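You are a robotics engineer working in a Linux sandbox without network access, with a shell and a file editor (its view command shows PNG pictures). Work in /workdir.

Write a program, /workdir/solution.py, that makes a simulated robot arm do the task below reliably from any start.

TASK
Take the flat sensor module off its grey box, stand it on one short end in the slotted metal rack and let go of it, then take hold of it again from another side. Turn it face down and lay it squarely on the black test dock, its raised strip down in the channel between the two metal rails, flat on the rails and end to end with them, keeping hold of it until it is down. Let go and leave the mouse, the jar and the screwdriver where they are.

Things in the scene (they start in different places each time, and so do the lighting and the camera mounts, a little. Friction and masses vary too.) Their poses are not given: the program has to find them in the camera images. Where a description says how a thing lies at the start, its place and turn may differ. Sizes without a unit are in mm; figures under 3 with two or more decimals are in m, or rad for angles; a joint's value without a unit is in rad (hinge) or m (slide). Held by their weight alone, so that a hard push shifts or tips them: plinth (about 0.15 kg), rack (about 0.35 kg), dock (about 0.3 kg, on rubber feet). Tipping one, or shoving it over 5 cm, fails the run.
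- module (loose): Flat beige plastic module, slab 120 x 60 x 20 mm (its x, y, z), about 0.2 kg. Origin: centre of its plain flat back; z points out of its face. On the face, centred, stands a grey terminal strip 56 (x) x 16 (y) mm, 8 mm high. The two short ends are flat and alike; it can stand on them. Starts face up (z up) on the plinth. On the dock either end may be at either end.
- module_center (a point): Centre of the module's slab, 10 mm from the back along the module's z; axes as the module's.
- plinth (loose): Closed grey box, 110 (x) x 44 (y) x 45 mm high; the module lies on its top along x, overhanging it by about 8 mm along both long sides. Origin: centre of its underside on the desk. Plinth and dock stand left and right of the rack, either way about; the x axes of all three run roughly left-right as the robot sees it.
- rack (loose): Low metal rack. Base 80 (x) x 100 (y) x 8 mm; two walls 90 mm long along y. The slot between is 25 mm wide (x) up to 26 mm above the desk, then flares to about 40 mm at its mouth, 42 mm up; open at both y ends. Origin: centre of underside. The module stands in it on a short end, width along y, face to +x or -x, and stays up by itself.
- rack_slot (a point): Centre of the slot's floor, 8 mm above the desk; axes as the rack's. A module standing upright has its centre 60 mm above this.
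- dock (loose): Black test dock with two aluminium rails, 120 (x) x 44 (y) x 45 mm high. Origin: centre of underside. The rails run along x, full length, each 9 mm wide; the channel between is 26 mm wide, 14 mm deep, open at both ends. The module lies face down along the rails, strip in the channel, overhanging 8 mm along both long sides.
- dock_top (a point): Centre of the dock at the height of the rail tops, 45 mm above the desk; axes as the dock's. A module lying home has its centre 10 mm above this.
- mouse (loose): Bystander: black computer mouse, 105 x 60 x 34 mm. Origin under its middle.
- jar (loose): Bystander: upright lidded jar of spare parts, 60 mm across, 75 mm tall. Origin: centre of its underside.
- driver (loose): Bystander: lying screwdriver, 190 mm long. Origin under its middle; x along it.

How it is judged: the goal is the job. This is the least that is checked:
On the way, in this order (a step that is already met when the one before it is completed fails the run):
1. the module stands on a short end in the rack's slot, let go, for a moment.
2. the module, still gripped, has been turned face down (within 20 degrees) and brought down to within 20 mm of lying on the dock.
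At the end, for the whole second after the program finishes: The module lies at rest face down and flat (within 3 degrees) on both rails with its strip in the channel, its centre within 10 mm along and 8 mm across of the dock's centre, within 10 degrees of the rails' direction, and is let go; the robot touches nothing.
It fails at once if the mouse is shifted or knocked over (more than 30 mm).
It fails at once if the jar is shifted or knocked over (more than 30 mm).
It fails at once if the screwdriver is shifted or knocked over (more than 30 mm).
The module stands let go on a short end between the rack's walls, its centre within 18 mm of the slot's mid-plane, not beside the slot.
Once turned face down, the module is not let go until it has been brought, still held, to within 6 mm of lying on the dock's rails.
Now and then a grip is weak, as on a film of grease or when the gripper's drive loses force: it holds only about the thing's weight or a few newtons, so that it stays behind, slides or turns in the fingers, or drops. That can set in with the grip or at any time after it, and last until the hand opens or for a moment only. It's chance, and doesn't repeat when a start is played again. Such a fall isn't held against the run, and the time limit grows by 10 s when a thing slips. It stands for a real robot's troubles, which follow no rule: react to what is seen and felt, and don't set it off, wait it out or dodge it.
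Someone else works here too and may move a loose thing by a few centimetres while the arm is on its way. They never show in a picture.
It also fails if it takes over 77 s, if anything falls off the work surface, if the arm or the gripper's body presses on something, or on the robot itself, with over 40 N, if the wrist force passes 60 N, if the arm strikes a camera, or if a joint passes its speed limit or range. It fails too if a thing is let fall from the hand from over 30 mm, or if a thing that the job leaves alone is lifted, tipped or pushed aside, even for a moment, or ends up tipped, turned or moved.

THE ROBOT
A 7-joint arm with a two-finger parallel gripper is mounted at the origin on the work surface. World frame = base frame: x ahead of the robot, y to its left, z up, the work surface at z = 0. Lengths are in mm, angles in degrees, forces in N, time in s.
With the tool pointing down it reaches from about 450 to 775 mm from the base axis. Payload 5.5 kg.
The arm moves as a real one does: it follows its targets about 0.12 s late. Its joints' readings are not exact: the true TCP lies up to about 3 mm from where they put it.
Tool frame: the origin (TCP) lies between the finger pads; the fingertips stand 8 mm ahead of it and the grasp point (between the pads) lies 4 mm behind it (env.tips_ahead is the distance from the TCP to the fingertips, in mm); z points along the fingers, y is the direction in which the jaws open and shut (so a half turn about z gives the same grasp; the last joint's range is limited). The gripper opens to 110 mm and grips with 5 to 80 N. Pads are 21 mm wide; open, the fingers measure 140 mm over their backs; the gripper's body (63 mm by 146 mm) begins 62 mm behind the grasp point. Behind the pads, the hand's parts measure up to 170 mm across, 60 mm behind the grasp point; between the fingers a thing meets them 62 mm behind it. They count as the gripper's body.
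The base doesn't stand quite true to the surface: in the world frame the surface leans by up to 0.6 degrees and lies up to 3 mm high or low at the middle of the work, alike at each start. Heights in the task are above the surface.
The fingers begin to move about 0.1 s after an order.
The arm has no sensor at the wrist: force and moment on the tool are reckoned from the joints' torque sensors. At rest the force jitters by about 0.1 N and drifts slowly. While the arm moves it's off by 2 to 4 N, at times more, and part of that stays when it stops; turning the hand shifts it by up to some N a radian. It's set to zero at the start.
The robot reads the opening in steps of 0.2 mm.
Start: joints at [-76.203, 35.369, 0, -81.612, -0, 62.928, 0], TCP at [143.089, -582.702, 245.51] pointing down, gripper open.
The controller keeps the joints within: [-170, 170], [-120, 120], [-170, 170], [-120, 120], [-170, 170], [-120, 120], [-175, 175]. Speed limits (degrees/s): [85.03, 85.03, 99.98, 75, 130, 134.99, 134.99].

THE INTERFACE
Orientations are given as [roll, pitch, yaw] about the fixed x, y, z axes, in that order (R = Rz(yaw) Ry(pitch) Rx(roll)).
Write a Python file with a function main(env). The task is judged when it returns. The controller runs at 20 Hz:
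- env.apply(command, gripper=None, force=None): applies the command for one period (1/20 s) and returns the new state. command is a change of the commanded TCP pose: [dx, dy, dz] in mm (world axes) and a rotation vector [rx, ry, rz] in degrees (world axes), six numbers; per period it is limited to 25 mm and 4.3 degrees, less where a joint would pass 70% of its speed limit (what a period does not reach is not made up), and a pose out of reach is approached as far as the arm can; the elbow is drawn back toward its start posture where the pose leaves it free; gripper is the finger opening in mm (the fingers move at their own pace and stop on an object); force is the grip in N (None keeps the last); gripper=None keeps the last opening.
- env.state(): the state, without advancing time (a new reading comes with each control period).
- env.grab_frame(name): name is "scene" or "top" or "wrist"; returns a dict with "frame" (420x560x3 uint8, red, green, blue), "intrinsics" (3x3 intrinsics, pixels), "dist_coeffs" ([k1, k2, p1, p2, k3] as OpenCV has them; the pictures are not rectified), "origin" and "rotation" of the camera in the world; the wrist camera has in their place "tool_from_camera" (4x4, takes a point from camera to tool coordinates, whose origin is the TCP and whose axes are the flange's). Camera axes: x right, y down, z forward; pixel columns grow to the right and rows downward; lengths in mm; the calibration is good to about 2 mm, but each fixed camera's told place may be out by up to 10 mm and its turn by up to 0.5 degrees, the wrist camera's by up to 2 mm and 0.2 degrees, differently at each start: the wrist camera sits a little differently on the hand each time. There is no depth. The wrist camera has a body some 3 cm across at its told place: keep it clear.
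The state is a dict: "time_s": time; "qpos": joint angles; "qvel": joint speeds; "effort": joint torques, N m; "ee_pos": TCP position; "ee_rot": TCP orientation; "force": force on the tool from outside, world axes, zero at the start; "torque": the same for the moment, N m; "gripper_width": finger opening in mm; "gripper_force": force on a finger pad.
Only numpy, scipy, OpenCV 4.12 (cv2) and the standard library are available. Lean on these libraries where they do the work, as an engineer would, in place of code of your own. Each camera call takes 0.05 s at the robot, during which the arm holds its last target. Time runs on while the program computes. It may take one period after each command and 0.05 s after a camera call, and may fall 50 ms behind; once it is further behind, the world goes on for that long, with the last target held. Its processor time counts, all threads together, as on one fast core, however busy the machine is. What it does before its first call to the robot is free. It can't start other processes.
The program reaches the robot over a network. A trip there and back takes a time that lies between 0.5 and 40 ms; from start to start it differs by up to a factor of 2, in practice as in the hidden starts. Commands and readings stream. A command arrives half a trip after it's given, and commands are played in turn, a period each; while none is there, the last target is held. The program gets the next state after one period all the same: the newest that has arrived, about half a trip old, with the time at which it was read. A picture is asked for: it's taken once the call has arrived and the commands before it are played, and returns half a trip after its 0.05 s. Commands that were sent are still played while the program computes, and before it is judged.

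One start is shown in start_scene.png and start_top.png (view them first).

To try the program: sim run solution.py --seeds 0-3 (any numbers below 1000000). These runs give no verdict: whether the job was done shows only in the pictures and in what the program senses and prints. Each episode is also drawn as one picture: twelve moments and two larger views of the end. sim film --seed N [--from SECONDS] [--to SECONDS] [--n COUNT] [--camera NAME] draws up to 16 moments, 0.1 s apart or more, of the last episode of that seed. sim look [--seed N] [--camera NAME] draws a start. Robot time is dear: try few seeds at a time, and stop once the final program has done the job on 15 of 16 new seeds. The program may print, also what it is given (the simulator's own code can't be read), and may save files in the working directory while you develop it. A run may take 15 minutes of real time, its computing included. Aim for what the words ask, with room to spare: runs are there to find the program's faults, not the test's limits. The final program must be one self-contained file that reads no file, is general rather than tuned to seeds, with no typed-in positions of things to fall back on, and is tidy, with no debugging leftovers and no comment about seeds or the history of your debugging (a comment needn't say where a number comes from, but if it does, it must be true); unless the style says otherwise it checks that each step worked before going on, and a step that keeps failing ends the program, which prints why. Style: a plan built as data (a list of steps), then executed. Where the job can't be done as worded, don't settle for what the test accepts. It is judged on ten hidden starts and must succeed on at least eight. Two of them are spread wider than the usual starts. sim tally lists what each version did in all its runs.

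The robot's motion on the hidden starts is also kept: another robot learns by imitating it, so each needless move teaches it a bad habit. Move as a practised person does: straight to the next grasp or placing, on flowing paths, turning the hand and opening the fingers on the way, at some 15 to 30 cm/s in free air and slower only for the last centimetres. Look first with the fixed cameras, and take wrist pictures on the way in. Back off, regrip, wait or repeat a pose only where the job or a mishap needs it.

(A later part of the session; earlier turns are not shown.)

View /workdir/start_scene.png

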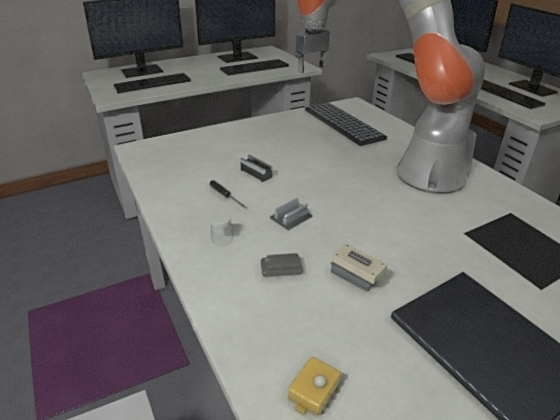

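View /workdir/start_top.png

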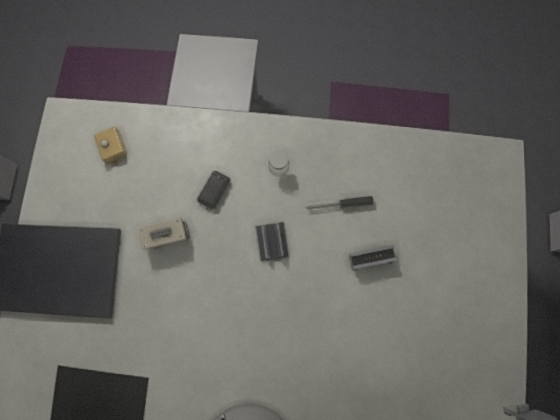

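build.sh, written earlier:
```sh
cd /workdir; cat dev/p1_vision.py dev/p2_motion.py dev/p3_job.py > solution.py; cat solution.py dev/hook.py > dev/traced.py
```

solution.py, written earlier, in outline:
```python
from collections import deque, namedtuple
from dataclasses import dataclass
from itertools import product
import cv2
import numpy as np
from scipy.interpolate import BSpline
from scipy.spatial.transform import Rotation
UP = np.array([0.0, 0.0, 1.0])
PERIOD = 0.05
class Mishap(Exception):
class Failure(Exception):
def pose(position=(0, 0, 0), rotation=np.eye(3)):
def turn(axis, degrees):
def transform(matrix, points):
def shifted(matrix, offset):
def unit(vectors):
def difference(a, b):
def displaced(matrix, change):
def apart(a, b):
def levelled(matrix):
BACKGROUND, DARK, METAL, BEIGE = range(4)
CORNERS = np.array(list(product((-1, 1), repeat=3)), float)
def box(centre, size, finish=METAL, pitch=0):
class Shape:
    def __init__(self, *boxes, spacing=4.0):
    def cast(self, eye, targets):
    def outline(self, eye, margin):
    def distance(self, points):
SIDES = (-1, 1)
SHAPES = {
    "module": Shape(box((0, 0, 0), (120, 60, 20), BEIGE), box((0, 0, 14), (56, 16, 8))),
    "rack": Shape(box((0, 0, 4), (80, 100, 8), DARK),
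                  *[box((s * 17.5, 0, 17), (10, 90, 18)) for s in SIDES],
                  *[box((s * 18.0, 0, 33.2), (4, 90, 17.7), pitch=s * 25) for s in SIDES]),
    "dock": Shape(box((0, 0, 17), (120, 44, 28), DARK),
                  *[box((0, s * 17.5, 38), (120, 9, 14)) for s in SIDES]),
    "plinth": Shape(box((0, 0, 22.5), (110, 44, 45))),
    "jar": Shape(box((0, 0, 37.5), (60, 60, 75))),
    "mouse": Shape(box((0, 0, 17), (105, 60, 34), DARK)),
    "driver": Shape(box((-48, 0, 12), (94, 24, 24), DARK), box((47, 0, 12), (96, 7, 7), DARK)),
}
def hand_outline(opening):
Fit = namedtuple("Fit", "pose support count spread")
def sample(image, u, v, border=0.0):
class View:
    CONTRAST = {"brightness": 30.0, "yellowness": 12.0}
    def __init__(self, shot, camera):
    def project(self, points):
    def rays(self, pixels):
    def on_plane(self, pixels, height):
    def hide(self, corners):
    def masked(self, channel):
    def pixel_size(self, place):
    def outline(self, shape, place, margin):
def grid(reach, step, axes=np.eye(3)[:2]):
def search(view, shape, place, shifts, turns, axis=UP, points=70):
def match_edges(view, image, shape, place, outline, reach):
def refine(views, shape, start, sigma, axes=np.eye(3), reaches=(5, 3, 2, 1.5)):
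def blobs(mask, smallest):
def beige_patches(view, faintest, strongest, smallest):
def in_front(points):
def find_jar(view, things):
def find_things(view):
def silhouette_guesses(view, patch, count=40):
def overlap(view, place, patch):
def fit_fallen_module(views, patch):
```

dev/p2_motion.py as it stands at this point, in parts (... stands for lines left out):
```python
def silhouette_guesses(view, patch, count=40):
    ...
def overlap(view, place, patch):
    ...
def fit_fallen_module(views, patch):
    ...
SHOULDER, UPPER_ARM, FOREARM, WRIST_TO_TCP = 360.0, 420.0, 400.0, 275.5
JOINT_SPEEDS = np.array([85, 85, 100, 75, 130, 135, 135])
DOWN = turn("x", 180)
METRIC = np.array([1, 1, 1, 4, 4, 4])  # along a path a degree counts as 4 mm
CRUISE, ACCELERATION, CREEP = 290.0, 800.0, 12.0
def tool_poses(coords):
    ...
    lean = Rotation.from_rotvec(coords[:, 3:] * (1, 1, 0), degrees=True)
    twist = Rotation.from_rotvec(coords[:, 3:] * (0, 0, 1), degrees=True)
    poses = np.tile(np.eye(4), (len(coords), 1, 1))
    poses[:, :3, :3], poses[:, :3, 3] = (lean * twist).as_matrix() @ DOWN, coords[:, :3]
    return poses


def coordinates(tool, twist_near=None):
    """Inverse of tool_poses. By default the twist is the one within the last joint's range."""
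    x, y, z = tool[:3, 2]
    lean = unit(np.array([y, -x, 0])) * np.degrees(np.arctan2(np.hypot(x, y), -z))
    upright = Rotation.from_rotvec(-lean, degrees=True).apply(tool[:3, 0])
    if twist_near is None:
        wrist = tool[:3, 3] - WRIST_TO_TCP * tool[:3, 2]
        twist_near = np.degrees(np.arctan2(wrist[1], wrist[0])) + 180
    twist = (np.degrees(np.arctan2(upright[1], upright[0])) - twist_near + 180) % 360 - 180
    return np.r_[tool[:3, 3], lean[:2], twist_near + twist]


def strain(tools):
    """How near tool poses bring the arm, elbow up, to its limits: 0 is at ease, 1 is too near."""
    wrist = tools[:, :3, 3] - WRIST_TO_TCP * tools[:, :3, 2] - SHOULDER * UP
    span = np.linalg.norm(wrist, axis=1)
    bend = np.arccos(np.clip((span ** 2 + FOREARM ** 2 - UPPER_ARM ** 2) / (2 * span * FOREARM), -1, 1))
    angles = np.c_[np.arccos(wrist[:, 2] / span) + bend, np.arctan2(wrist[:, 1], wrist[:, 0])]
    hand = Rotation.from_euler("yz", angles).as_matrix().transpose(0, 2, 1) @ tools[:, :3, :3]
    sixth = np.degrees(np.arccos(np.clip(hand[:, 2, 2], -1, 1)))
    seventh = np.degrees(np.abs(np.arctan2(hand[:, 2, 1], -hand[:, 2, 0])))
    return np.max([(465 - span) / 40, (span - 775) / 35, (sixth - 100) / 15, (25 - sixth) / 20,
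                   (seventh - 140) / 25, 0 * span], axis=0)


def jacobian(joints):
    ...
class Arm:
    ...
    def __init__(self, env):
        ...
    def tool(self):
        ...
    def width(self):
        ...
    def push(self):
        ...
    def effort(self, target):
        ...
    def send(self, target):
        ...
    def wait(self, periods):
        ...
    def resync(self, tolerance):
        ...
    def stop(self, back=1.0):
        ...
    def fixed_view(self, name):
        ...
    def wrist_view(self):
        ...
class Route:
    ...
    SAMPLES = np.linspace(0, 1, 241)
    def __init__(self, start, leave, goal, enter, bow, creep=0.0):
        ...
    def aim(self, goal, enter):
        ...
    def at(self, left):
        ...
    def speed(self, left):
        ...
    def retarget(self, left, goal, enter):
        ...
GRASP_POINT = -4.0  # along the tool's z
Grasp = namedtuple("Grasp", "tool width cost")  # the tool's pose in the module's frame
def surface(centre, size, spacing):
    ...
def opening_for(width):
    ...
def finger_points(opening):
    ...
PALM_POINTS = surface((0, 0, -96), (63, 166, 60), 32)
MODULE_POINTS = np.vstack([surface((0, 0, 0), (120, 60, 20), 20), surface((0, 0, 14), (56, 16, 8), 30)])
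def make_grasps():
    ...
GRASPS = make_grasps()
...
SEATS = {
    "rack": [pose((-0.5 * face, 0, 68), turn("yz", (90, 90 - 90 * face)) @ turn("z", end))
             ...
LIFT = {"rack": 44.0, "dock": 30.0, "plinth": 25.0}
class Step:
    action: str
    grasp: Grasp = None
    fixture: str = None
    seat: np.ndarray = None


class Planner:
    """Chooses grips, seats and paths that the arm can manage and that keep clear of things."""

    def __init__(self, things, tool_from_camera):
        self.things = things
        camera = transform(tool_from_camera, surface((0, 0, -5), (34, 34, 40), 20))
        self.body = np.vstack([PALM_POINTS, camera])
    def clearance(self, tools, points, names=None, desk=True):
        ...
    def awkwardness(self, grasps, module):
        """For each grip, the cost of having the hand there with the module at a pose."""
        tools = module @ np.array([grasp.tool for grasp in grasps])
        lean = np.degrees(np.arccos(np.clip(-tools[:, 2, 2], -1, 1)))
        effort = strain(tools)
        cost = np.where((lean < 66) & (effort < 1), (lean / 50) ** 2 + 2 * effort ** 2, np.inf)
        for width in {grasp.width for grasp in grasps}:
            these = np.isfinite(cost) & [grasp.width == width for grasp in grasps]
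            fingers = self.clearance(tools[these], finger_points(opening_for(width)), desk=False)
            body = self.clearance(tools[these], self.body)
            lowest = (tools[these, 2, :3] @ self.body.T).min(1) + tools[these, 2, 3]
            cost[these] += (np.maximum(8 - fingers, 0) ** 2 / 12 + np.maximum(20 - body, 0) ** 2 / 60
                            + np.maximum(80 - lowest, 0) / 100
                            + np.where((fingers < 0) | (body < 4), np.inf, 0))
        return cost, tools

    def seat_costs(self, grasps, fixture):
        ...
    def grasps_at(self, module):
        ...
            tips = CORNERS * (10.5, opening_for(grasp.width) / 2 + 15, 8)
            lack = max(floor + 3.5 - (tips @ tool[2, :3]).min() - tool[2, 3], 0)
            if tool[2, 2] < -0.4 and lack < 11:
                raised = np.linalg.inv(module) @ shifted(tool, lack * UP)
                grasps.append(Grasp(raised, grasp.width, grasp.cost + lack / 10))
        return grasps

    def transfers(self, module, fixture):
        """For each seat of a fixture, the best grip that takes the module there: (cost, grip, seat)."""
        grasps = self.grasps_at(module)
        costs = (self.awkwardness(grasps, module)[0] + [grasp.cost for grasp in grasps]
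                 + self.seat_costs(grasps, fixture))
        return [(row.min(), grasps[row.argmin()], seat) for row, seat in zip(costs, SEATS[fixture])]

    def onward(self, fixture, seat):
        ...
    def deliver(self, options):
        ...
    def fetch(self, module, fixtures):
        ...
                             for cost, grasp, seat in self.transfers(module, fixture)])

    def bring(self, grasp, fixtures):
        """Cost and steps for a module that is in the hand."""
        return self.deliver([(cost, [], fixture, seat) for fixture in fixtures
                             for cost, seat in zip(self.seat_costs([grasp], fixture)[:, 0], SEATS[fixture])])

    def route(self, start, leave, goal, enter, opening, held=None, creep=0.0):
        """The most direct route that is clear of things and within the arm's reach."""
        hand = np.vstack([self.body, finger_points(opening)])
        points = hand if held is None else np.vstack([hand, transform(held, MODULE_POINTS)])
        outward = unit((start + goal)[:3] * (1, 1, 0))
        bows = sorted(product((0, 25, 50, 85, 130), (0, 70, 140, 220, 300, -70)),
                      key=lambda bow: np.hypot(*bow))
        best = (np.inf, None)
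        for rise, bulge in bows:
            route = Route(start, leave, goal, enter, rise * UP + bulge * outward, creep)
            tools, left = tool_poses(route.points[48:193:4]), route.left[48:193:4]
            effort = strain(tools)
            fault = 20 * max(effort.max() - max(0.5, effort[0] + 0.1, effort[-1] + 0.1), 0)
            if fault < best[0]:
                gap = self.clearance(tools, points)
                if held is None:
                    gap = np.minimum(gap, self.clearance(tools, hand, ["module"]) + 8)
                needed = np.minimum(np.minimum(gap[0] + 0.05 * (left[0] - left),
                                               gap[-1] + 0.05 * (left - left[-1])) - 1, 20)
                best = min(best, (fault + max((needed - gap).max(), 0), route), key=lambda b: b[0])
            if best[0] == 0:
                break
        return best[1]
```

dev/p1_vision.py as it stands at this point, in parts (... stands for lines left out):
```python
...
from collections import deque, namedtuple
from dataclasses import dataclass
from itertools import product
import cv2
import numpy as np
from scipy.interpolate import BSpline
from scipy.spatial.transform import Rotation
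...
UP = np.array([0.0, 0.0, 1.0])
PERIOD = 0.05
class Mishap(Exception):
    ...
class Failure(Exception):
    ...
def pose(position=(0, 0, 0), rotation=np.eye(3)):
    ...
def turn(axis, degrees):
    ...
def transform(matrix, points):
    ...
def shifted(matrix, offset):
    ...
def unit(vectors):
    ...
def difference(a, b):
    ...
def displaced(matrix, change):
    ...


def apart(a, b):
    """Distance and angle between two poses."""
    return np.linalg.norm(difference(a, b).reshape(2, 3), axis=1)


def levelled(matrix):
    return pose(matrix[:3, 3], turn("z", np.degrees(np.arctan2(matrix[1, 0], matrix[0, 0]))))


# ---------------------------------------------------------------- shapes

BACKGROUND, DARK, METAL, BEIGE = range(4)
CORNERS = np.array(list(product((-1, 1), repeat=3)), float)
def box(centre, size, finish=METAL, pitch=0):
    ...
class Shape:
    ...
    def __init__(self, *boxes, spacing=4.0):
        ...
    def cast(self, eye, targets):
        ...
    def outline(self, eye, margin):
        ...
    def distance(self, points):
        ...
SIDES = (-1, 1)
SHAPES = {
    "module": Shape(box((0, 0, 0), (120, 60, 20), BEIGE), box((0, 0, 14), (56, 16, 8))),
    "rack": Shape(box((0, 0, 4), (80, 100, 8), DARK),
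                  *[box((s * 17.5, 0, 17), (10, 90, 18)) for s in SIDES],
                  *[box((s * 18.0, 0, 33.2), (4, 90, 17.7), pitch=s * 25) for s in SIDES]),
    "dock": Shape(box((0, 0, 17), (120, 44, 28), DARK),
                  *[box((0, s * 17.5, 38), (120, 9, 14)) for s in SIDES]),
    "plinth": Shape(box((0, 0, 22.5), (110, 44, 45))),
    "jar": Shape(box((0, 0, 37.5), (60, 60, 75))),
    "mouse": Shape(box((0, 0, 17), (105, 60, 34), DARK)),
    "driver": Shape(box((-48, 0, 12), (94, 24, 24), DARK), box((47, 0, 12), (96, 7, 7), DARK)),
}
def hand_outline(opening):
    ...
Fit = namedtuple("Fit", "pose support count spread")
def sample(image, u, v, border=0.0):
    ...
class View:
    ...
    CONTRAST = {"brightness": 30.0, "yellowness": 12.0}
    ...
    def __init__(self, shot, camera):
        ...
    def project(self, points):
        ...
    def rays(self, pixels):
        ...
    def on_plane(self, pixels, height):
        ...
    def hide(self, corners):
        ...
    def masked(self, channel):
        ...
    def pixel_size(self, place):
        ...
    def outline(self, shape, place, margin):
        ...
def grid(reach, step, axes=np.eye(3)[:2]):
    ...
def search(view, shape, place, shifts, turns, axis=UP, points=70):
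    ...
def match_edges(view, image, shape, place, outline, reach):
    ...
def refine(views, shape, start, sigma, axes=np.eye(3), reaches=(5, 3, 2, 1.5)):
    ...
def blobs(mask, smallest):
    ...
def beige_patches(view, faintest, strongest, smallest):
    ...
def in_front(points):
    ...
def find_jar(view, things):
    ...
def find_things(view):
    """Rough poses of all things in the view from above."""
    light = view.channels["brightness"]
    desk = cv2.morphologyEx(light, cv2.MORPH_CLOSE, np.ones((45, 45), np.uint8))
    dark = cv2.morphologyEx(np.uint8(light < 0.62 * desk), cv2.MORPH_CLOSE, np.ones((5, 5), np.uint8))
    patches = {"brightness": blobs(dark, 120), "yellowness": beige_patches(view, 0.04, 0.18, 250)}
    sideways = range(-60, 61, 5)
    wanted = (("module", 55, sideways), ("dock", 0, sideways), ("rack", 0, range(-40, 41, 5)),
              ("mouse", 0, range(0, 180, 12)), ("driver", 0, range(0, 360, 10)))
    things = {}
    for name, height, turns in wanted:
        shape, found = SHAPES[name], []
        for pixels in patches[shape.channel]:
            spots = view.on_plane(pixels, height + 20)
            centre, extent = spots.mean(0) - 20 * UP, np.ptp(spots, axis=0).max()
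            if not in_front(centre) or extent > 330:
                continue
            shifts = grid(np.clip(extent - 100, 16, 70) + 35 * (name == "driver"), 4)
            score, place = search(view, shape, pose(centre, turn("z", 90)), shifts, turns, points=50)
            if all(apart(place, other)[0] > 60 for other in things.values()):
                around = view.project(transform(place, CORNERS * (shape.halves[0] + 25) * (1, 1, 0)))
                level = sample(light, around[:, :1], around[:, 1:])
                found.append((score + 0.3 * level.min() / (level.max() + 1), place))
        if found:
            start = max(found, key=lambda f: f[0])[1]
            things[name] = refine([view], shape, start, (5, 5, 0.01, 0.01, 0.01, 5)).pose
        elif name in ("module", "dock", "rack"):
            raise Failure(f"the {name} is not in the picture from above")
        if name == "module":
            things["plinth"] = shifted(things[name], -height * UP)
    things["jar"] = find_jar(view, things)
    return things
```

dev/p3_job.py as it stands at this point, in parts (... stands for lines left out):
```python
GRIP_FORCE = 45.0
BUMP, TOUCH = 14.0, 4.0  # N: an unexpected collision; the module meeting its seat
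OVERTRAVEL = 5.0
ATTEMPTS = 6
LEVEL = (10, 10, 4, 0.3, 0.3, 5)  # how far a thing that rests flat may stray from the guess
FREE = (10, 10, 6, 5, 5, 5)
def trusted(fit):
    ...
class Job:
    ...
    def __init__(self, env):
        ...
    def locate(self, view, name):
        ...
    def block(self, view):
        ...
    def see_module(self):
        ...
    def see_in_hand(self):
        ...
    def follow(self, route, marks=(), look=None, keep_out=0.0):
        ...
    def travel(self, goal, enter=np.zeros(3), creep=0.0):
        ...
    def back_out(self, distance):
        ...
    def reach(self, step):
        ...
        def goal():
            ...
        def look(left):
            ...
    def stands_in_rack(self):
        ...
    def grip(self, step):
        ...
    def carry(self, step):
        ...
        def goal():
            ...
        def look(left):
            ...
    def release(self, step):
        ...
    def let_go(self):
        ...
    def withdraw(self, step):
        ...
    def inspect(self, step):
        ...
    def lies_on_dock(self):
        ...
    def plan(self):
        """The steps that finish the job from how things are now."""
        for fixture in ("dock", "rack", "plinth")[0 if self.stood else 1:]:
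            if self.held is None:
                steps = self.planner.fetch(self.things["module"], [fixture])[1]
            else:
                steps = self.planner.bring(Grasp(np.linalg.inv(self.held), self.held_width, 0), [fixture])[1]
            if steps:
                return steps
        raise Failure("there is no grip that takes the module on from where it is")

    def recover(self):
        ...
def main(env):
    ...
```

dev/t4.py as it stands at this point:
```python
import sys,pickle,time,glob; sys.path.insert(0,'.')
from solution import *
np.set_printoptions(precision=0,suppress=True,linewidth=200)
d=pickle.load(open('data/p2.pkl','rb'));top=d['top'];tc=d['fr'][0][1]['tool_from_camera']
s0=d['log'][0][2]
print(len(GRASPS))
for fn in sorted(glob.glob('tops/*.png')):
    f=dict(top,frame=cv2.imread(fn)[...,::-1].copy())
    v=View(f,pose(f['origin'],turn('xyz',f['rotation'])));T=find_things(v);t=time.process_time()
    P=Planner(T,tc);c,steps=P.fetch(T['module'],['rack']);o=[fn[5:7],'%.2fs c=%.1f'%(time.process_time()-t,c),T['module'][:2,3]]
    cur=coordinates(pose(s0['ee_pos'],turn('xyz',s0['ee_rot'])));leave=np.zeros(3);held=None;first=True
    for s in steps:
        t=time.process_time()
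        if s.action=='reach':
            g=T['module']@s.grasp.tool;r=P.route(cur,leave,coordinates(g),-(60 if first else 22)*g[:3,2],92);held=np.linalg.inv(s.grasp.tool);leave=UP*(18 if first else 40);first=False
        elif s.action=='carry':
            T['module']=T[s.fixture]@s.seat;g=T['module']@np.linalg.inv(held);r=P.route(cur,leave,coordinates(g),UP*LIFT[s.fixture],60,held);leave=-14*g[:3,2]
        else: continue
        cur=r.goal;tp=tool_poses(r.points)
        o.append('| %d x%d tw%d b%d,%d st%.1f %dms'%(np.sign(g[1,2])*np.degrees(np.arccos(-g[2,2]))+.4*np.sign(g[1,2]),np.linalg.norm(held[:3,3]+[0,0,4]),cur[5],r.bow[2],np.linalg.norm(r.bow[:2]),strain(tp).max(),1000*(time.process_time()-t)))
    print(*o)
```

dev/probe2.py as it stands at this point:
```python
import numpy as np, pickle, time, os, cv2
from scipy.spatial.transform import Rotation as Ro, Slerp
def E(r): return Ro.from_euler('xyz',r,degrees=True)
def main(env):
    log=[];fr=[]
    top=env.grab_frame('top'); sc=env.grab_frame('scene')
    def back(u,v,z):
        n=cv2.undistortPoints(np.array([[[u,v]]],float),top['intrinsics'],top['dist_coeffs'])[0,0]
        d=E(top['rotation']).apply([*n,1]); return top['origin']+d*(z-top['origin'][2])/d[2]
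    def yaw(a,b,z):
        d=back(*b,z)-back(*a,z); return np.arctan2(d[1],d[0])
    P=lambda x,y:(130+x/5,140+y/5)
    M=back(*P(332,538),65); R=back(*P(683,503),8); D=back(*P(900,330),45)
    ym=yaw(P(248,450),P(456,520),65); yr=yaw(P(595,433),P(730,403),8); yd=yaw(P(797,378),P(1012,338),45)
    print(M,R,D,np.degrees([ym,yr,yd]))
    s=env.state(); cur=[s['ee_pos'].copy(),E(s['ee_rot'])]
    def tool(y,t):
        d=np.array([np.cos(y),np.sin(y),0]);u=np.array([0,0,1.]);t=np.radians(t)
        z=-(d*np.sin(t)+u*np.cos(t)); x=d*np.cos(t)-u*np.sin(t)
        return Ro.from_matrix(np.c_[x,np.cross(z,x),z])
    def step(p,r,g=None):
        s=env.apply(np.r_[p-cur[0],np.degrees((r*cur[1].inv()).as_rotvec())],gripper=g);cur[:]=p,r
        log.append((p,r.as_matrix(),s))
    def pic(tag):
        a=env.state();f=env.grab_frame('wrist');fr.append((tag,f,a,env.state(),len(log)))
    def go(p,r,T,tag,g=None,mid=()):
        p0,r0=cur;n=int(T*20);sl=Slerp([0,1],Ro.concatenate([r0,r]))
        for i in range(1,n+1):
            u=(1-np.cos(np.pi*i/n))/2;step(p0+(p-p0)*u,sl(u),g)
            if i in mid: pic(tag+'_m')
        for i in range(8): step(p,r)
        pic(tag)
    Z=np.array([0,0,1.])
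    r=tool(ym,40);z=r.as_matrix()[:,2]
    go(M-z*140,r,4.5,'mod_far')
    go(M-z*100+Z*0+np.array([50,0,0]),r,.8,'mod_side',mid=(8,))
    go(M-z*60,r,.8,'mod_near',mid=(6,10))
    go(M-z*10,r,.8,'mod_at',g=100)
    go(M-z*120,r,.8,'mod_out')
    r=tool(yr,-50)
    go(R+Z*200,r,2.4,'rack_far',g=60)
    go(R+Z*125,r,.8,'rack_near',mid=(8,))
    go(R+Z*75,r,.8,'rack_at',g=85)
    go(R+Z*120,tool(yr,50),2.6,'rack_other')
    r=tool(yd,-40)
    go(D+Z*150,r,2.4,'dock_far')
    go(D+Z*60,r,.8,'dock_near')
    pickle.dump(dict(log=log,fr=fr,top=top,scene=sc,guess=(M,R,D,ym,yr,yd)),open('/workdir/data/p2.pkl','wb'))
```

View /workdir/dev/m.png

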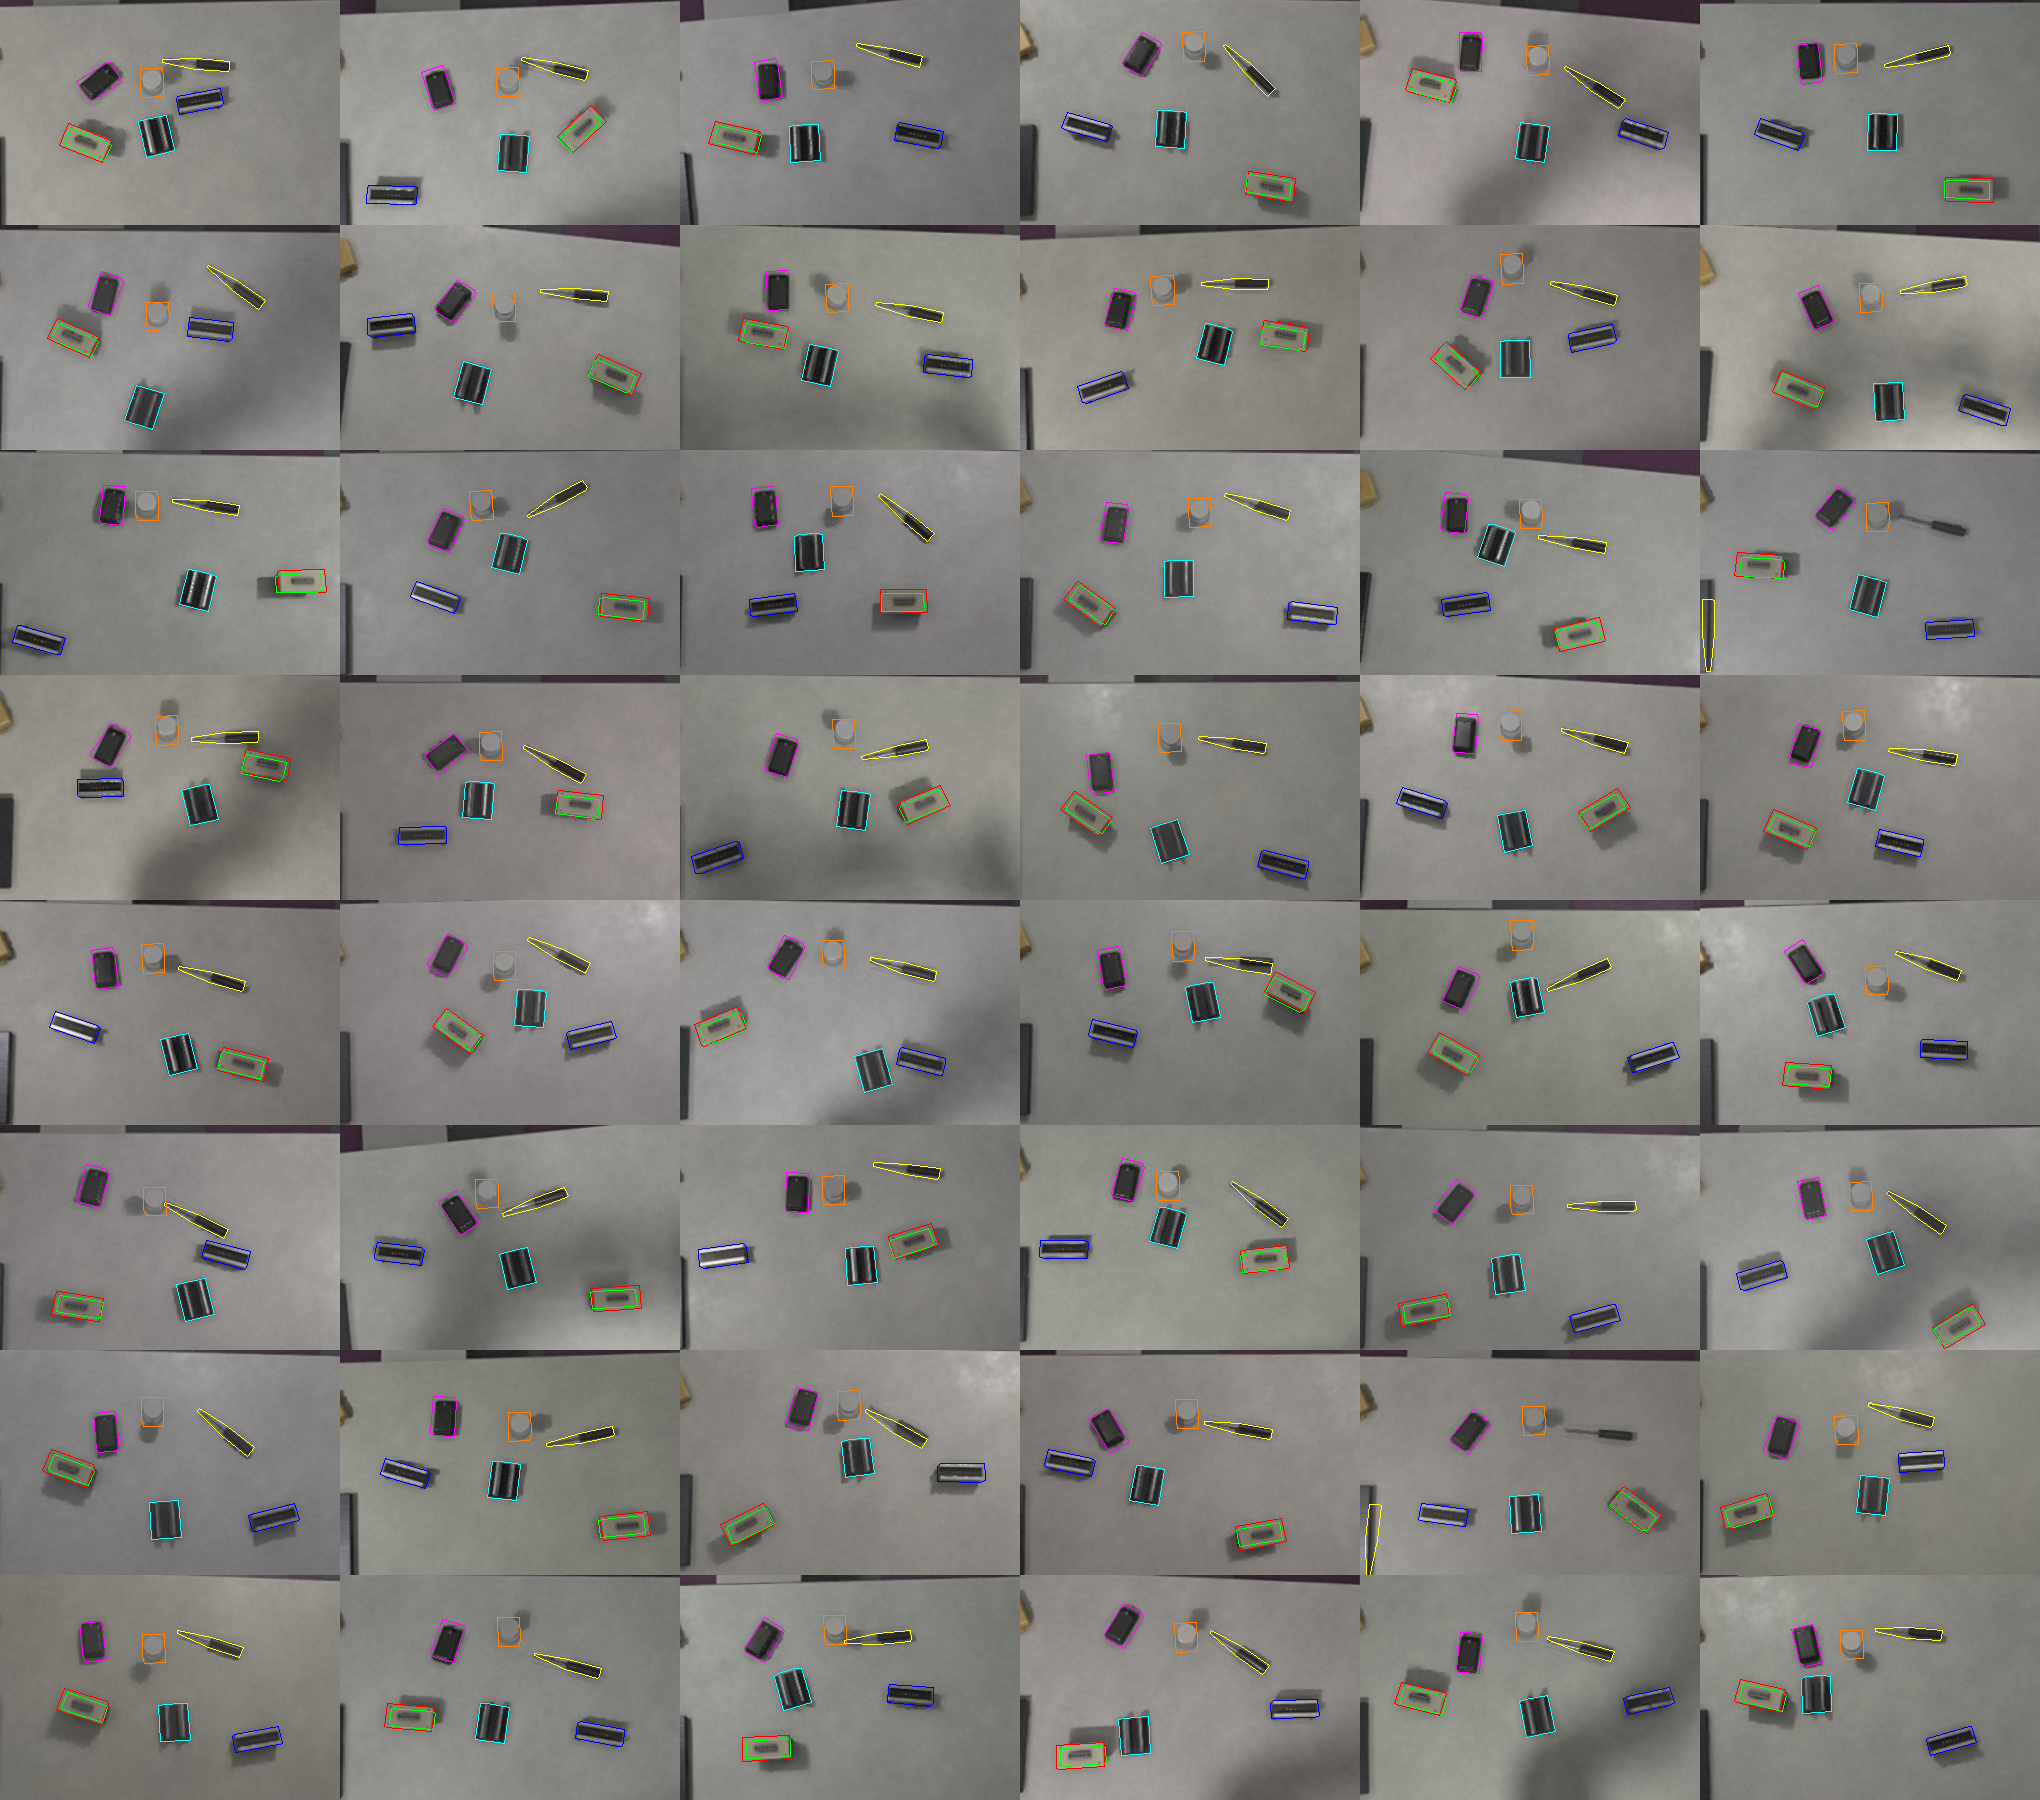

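```bash
cd /workdir; python3 - <<'E'
s=open('/workdir/dev/p2_motion.py').read()
a=s.index('def coordinates');b=s.index('def strain')
s=s[:a]+'''def coordinates(tool, twist_near=None):
    """Inverse of tool_poses. By default the twist is the one within the last joint's range."""
    x, y, z = np.moveaxis(tool[..., :3, 2], -1, 0)
    lean = unit(np.stack([y, -x, 0 * z], -1)) * np.degrees(np.arctan2(np.hypot(x, y), -z))[..., None]
    upright = Rotation.from_rotvec(-lean, degrees=True).apply(tool[..., :3, 0])
    if twist_near is None:
        twist_near = bearing(tool[..., :3, 3] - WRIST_TO_TCP * tool[..., :3, 2]) + 180
    twist = twist_near + (bearing(upright) - twist_near + 180) % 360 - 180
    return np.concatenate([tool[..., :3, 3], lean[..., :2], np.asarray(twist)[..., None]], -1)


'''+s[b:]
s=s.replace('''        return cost, tools

    def seat_costs(self, grasps, fixture):
        """Costs of setting the module down, by seat and grip. The camera should see under it."""
        costs = []
        for seat in SEATS[fixture]:
            cost, tools = self.awkwardness(grasps, self.things[fixture] @ seat)
            costs.append(cost + 3 * np.clip(0.55 - tools[:, 2, 0], 0, 1))
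        return np.array(costs)
''','''        return cost, tools
''')
a=s.index('    def transfers');b=s.index('    def route(')
s=s[:a]+'''    def fetch(self, hand, module, fixture):
        """Cost and steps of the rest of the job for a module that lies free and goes to a fixture."""
        grasps = self.grasps_at(module)
        costs, tools = self.awkwardness(grasps, module)
        hands = coordinates(tools)
        costs += [grasp.cost for grasp in grasps] + twisting(hand, hands)
        return self.bring(hands, grasps, fixture, costs, lambda g: [Step("reach", g), Step("grip", g)])

    def bring(self, hands, grasps, fixture, costs=0.0, first=lambda grasp: []):
        """The same for a module that is held by one of the grips. The camera should see under it."""
        best = (np.inf, [])
        for seat in SEATS[fixture]:
            module = self.things[fixture] @ seat
            total, tools = self.awkwardness(grasps, module)
            ends = coordinates(tools)
            total += costs + twisting(hands, ends) + 4 * np.clip(0.55 - tools[:, 2, 0], 0, 1)
            i = total.argmin()
            if total[i] >= best[0]:
                continue
            later, rest = 0.0, [Step("withdraw"), Step("inspect")]
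            if fixture != "dock":
                later, rest = self.fetch(ends[i], module, "dock" if fixture == "rack" else "rack")
            if total[i] + later < best[0]:
                carry = [Step("carry", fixture=fixture, seat=seat), Step("release", fixture=fixture)]
                best = (total[i] + later, first(grasps[i]) + carry + rest)
        return best

'''+s[b:]
s=s.replace('''class Planner:''','''def twisting(start, end):
    """Cost of turning the hand about its fingers, which a long way leaves more time for."""
    way = np.linalg.norm((end - start)[..., :3], axis=-1)
    return (end - start)[..., 5] ** 2 / (100 + way / 5) ** 2


class Planner:''')
open('/workdir/dev/p2_motion.py','w').write(s)
s=open('/workdir/dev/p1_vision.py').read()
s=s.replace('''def levelled(matrix):
    return pose(matrix[:3, 3], turn("z", np.degrees(np.arctan2(matrix[1, 0], matrix[0, 0]))))''','''def bearing(vectors):
    return np.degrees(np.arctan2(vectors[..., 1], vectors[..., 0]))


def levelled(matrix):
    return pose(matrix[:3, 3], turn("z", bearing(matrix[:3, 0])))''')
s=s.replace("score + 0.3 * level","score + 0.5 * level")
open('/workdir/dev/p1_vision.py','w').write(s)
s=open('/workdir/dev/p3_job.py').read()
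s=s.replace('''self.planner.fetch(self.things["module"], [fixture])[1]''','''self.planner.fetch(self.arm.target, self.things["module"], fixture)[1]''')
s=s.replace('''                steps = self.planner.bring(Grasp(np.linalg.inv(self.held), self.held_width, 0), [fixture])[1]''','''                grasp = Grasp(np.linalg.inv(self.held), self.held_width, 0)
                steps = self.planner.bring(self.arm.target, [grasp], fixture)[1]''')
open('/workdir/dev/p3_job.py','w').write(s)
t=open('/workdir/dev/t4.py').read().replace("P.fetch(T['module'],['rack'])","P.fetch(coordinates(pose(s0['ee_pos'],turn('xyz',s0['ee_rot']))),T['module'],'rack')");open('/workdir/dev/t4.py','w').write(t)
E
sh dev/build.sh; OMP_NUM_THREADS=1 python3 dev/t4.py
python3 - <<'E'
import sys,pickle; sys.path.insert(0,'/workdir')
from solution import *
np.set_printoptions(precision=3,suppress=True)
L=pickle.load(open('/workdir/data/p2.pkl','rb'))['log'];Q=np.array([l[2]['qpos'] for l in L]);V=np.array([l[2]['qvel'] for l in L])
print(Q.min(0),Q.max(0))
A=[];b=[]
for q,v in list(zip(Q,V))[92:]:
    n=np.linalg.svd(jacobian(q))[2][-1];n*=np.sign(n[2]);A.append(n*(Q[0]-q));b.append(n@v)
A=np.array(A);b=np.array(b);k=np.linalg.lstsq(A,b,rcond=None)[0];print(k,b.std(),(A@k-b).std())
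print(np.c_[b,Q[92:,2],A[:,2],A.sum(1)][::14])
E
```

```text
412
00 0.04s c=4.0 [539. 186.] | -50 x0 tw67 b25,70 st0.5 6ms | 40 x0 tw101 b25,0 st0.5 4ms | -50 x0 tw101 b0,0 st0.2 2ms | 40 x0 tw98 b50,0 st0.2 7ms
01 0.04s c=4.9 [ 565. -230.] | -40 x0 tw130 b0,300 st0.8 13ms | -50 x0 tw264 b25,0 st0.4 3ms | 40 x0 tw264 b0,0 st0.2 2ms | -50 x0 tw267 b0,0 st0.2 2ms
02 0.04s c=3.6 [555. 267.] | -50 x0 tw75 b25,70 st1.0 6ms | 40 x0 tw92 b25,0 st0.3 3ms | -50 x0 tw92 b0,0 st0.2 1ms | 40 x0 tw76 b0,0 st0.2 2ms
03 0.05s c=3.8 [ 413. -242.] | -40 x0 tw79 b0,140 st0.4 8ms | 50 x0 tw85 b25,0 st0.4 3ms | -50 x0 tw85 b0,0 st0.1 2ms | 40 x0 tw72 b25,0 st0.1 4ms
04 0.03s c=3.8 [698. 227.] | 50 x0 tw253 b0,0 st0.0 1ms | -40 x0 tw260 b25,0 st0.0 3ms | 50 x0 tw260 b0,0 st0.3 2ms | -40 x0 tw249 b25,0 st0.3 3ms
05 0.05s c=4.2 [ 404. -290.] | -40 x0 tw86 b0,140 st1.0 7ms | 50 x0 tw86 b25,0 st0.7 3ms | -50 x0 tw86 b0,0 st0.1 2ms | 40 x0 tw69 b25,0 st0.1 4ms
06 0.05s c=6.2 [620. 220.] | -30 x0 tw64 b0,70 st0.3 4ms | 60 x0 tw71 b0,0 st1.2 2ms | -40 x0 tw71 b0,0 st1.6 36ms | 50 x0 tw80 b25,0 st0.6 4ms
07 0.05s c=3.9 [ 506. -311.] | -50 x0 tw63 b0,0 st0.0 1ms | 40 x0 tw73 b25,0 st0.0 3ms | -50 x0 tw73 b0,0 st0.5 2ms | 40 x0 tw94 b0,0 st0.5 2ms
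08 0.04s c=3.5 [631. 193.] | -40 x0 tw78 b0,70 st0.3 5ms | 50 x0 tw76 b25,0 st0.0 3ms | -50 x0 tw76 b0,0 st0.3 2ms | 40 x0 tw81 b0,0 st0.3 2ms
09 0.05s c=3.4 [ 612. -294.] | -50 x0 tw79 b0,0 st0.0 1ms | 40 x0 tw73 b25,0 st0.0 3ms | -50 x0 tw73 b0,0 st0.0 2ms | 40 x0 tw107 b0,0 st0.0 2ms
10 0.04s c=4.7 [544. 159.] | 40 x0 tw226 b0,300 st1.6 13ms | -50 x0 tw269 b25,0 st0.8 4ms | 50 x0 tw269 b0,0 st0.1 2ms | -40 x0 tw280 b25,0 st0.1 4ms
11 0.05s c=4.9 [480. 151.] | -40 x0 tw66 b50,70 st0.6 8ms | 50 x0 tw90 b0,0 st0.6 2ms | -40 x0 tw90 b85,0 st0.5 9ms | 50 x0 tw69 b0,70 st0.5 6ms
12 0.04s c=4.3 [ 553. -388.] | -50 x0 tw89 b0,0 st0.0 1ms | 40 x0 tw74 b25,0 st0.0 3ms | -50 x0 tw74 b0,0 st0.2 2ms | -40 x0 tw252 b25,0 st0.2 3ms
13 0.05s c=4.0 [ 486. -336.] | -40 x0 tw81 b0,0 st0.0 1ms | 50 x0 tw74 b25,0 st0.0 3ms | -50 x15 tw74 b0,0 st0.0 2ms | 40 x15 tw68 b0,0 st0.0 2ms
14 0.05s c=3.7 [ 507. -177.] | -40 x0 tw89 b0,70 st0.1 4ms | 50 x0 tw91 b25,0 st0.1 4ms | -50 x0 tw91 b0,0 st0.0 2ms | 40 x0 tw95 b0,0 st0.0 2ms
15 0.03s c=4.3 [512. 228.] | 30 x0 tw233 b0,300 st1.1 19ms | -60 x0 tw269 b50,70 st0.5 9ms | 50 x0 tw269 b0,0 st0.1 2ms | -40 x0 tw261 b0,0 st0.1 2ms
16 0.03s c=5.9 [ 420. -162.] | 50 x0 tw280 b0,0 st0.7 1ms | -40 x0 tw250 b0,0 st0.7 2ms | 40 x15 tw250 b0,0 st0.0 2ms | -50 x15 tw276 b25,0 st0.0 4ms
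17 0.05s c=3.6 [614. 256.] | -40 x0 tw85 b85,70 st0.4 8ms | 50 x0 tw73 b0,0 st0.0 2ms | -50 x0 tw73 b0,0 st0.3 2ms | 40 x0 tw91 b0,0 st0.3 2ms
18 0.05s c=3.5 [ 669. -301.] | -50 x0 tw76 b0,0 st0.0 1ms | 40 x0 tw100 b25,0 st0.0 4ms | -50 x0 tw100 b0,0 st0.2 2ms | 40 x0 tw89 b0,0 st0.2 2ms
19 0.05s c=3.4 [ 562. -221.] | -50 x0 tw81 b0,0 st0.2 1ms | 40 x0 tw85 b25,0 st0.0 4ms | -50 x0 tw85 b0,0 st0.0 2ms | 40 x0 tw89 b25,0 st0.0 4ms
20 0.04s c=3.5 [ 563. -235.] | -40 x0 tw111 b0,70 st0.2 4ms | 50 x0 tw81 b25,0 st0.0 3ms | -50 x0 tw81 b0,0 st0.2 2ms | 40 x0 tw107 b0,0 st0.2 2ms
21 0.03s c=4.5 [553. 237.] | 40 x0 tw234 b0,300 st0.8 15ms | -50 x0 tw286 b130,70 st0.5 14ms | 40 x0 tw286 b0,0 st0.4 1ms | -50 x0 tw254 b25,0 st0.4 3ms
22 0.05s c=3.8 [ 548. -234.] | -40 x0 tw118 b0,220 st0.5 10ms | 50 x0 tw100 b25,0 st0.2 3ms | -40 x0 tw100 b0,0 st0.2 2ms | 50 x0 tw71 b25,0 st0.2 3ms
23 0.04s c=4.0 [508. 174.] | 40 x0 tw246 b0,219 st1.0 11ms | -50 x0 tw252 b25,0 st0.5 4ms | 50 x0 tw252 b0,0 st0.0 2ms | -40 x0 tw255 b25,0 st0.0 4ms
24 0.04s c=3.8 [ 471. -225.] | -40 x0 tw73 b0,0 st0.4 1ms | 50 x0 tw101 b25,0 st0.1 3ms | -40 x0 tw101 b0,0 st0.2 2ms | 50 x0 tw69 b25,0 st0.2 4ms
25 0.04s c=4.4 [569. 101.] | 40 x15 tw232 b0,140 st0.7 8ms | -50 x15 tw263 b25,0 st0.3 4ms | 50 x0 tw263 b0,0 st0.0 2ms | -40 x0 tw281 b25,0 st0.0 4ms
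26 0.04s c=4.6 [586. 307.] | -50 x0 tw111 b0,219 st0.0 13ms | 40 x0 tw102 b0,0 st0.0 1ms | -40 x0 tw102 b0,0 st0.8 1ms | 50 x0 tw73 b0,70 st0.8 6ms
27 0.04s c=3.5 [ 662. -311.] | -40 x0 tw60 b0,0 st0.1 1ms | 50 x0 tw99 b25,0 st0.0 4ms | -50 x0 tw99 b0,0 st0.0 2ms | 40 x0 tw74 b25,0 st0.0 4ms
28 0.04s c=4.4 [509. 165.] | -40 x0 tw59 b0,70 st0.7 4ms | 50 x0 tw98 b0,0 st0.7 2ms | -50 x0 tw98 b0,0 st0.0 2ms | 40 x0 tw105 b0,0 st0.0 2ms
29 0.04s c=4.3 [452. 129.] | 40 x0 tw264 b0,70 st0.6 4ms | -50 x0 tw286 b25,0 st0.5 3ms | 50 x0 tw286 b0,0 st0.0 1ms | -40 x0 tw265 b0,0 st0.0 2ms
30 0.05s c=5.7 [440. 206.] | -40 x0 tw79 b85,140 st0.6 12ms | 50 x0 tw101 b0,0 st0.6 2ms | -50 x0 tw101 b0,0 st1.0 37ms | 40 x0 tw72 b25,70 st0.9 8ms
31 0.05s c=3.8 [ 445. -311.] | -40 x0 tw91 b0,140 st0.4 7ms | 50 x0 tw102 b25,0 st0.3 3ms | -40 x0 tw102 b0,0 st0.0 2ms | 50 x0 tw81 b0,0 st0.0 2ms
32 0.05s c=3.5 [ 600. -208.] | -40 x0 tw106 b50,0 st0.5 3ms | 50 x0 tw93 b25,0 st0.0 4ms | -50 x0 tw93 b0,0 st0.2 2ms | 40 x0 tw96 b0,0 st0.2 2ms
33 0.05s c=3.8 [ 549. -236.] | -40 x0 tw94 b0,0 st0.5 1ms | 50 x0 tw74 b25,0 st0.0 4ms | -50 x14 tw74 b25,0 st0.0 4ms | 40 x14 tw88 b0,0 st0.0 2ms
34 0.05s c=3.9 [430. 241.] | -40 x0 tw99 b130,220 st0.4 18ms | 50 x0 tw96 b0,0 st0.4 2ms | -50 x0 tw96 b0,0 st0.3 2ms | 40 x0 tw103 b0,0 st0.3 2ms
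35 0.03s c=10.6 [ 375. -261.] | 40 x0 tw117 b0,0 st0.0 1ms | -50 x0 tw105 b25,0 st0.2 3ms | 50 x0 tw285 b130,0 st0.2 40ms | -40 x0 tw285 b0,0 st0.2 2ms
36 0.04s c=4.0 [606. 231.] | -40 x0 tw68 b50,0 st1.1 4ms | 50 x0 tw92 b0,0 st0.2 2ms | -40 x0 tw92 b0,0 st0.4 2ms | 50 x0 tw102 b0,0 st0.4 2ms
37 0.05s c=3.6 [ 438. -333.] | -40 x0 tw94 b0,140 st0.6 6ms | 50 x0 tw81 b25,0 st0.3 3ms | -50 x0 tw81 b0,0 st0.1 2ms | 40 x0 tw72 b0,0 st0.1 2ms
38 0.05s c=3.5 [457. 232.] | -40 x0 tw115 b0,300 st0.4 14ms | 50 x0 tw95 b0,0 st0.2 2ms | -50 x0 tw95 b0,0 st0.0 2ms | 40 x0 tw87 b0,0 st0.1 2ms
39 0.03s c=6.0 [ 420. -217.] | 40 x0 tw278 b0,0 st0.6 1ms | -50 x0 tw259 b0,0 st0.6 2ms | 60 x0 tw259 b0,0 st0.5 2ms | -30 x0 tw257 b0,0 st0.5 2ms
40 0.05s c=3.9 [ 480. -311.] | -40 x0 tw49 b0,0 st0.0 1ms | 50 x0 tw92 b25,0 st0.0 4ms | -40 x0 tw92 b0,0 st0.3 2ms | 50 x0 tw80 b25,0 st0.3 3ms
41 0.05s c=3.6 [493. 287.] | -40 x0 tw105 b0,220 st0.3 13ms | 50 x0 tw82 b0,0 st0.1 2ms | -50 x0 tw82 b0,0 st0.3 2ms | 40 x0 tw92 b25,0 st0.3 4ms
42 0.05s c=3.8 [571. 195.] | -50 x0 tw70 b0,70 st0.6 5ms | 40 x0 tw91 b0,0 st0.3 2ms | -50 x0 tw91 b0,0 st0.3 2ms | 40 x0 tw98 b0,0 st0.3 2ms
43 0.06s c=3.7 [541. 228.] | -40 x0 tw83 b0,140 st0.2 11ms | 50 x0 tw80 b0,0 st0.2 2ms | -50 x0 tw80 b0,0 st0.3 2ms | 40 x0 tw78 b0,0 st0.3 2ms
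44 0.04s c=3.7 [460. 183.] | -40 x0 tw91 b0,220 st0.4 14ms | 50 x0 tw105 b25,0 st0.4 3ms | -50 x0 tw105 b0,0 st0.0 2ms | 40 x0 tw83 b0,0 st0.0 2ms
45 0.03s c=4.1 [442. 250.] | -40 x0 tw91 b0,220 st0.4 14ms | 50 x0 tw93 b25,0 st0.4 3ms | -50 x0 tw93 b0,0 st0.4 1ms | 40 x0 tw90 b0,0 st0.4 2ms
46 0.05s c=3.8 [592. 253.] | 40 x0 tw254 b0,70 st0.0 4ms | -50 x0 tw279 b25,0 st0.0 3ms | 50 x0 tw279 b0,0 st0.3 2ms | -40 x0 tw280 b0,0 st0.3 2ms
47 0.04s c=4.0 [601. 254.] | -40 x15 tw75 b0,70 st1.1 5ms | 50 x15 tw92 b25,0 st0.4 4ms | -50 x0 tw92 b0,0 st0.0 2ms | 40 x0 tw104 b0,0 st0.0 2ms
[ -80.502   18.615  -22.106 -119.934  -44.959   21.479 -128.142] [ 33.956  61.565  47.375 -71.385  26.736  77.085  -0.003]
[-0.046  0.365  0.45   0.     0.378  0.367  0.02 ] 1.520009886057199 0.4885914960661132
[[ -4.68   45.529 -19.985  44.734]
 [ -3.762  41.747 -18.542  47.732]
 [ -5.261  37.872 -17.065  50.308]
 [ -2.79   38.215 -14.942  58.953]
 [ -1.502  38.201 -14.18   62.114]
 [ -0.363  37.08  -11.541  67.499]
 [ -0.946  37.378 -12.778  65.409]
 [ -2.4    38.138 -17.903  55.729]
 [ -3.752  31.067 -16.261  55.172]
 [ -4.75    6.056  -3.879  55.542]
 [ -4.665 -10.966   7.388  55.444]
 [ -4.197 -16.884  11.265  56.098]
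 [ -3.298 -18.611  11.855  55.577]
 [ -1.945 -20.146  12.349  55.619]
 [ -2.978 -21.18   12.284  54.041]
 [ -2.586 -21.897  12.526  55.248]
 [ -3.317 -10.561   6.118  59.072]
 [ -4.574  14.539  -8.917  57.226]
 [ -3.864  24.098 -15.582  51.59 ]
 [ -1.736  23.787 -15.539  52.586]
 [ -2.217  17.923 -11.84   55.479]
 [ -1.794   0.39   -0.255  60.042]
 [ -0.915 -18.149  11.496  58.777]
 [ -0.297 -21.345  13.4    58.192]
 [ -0.837 -21.865  12.611  55.763]]
```

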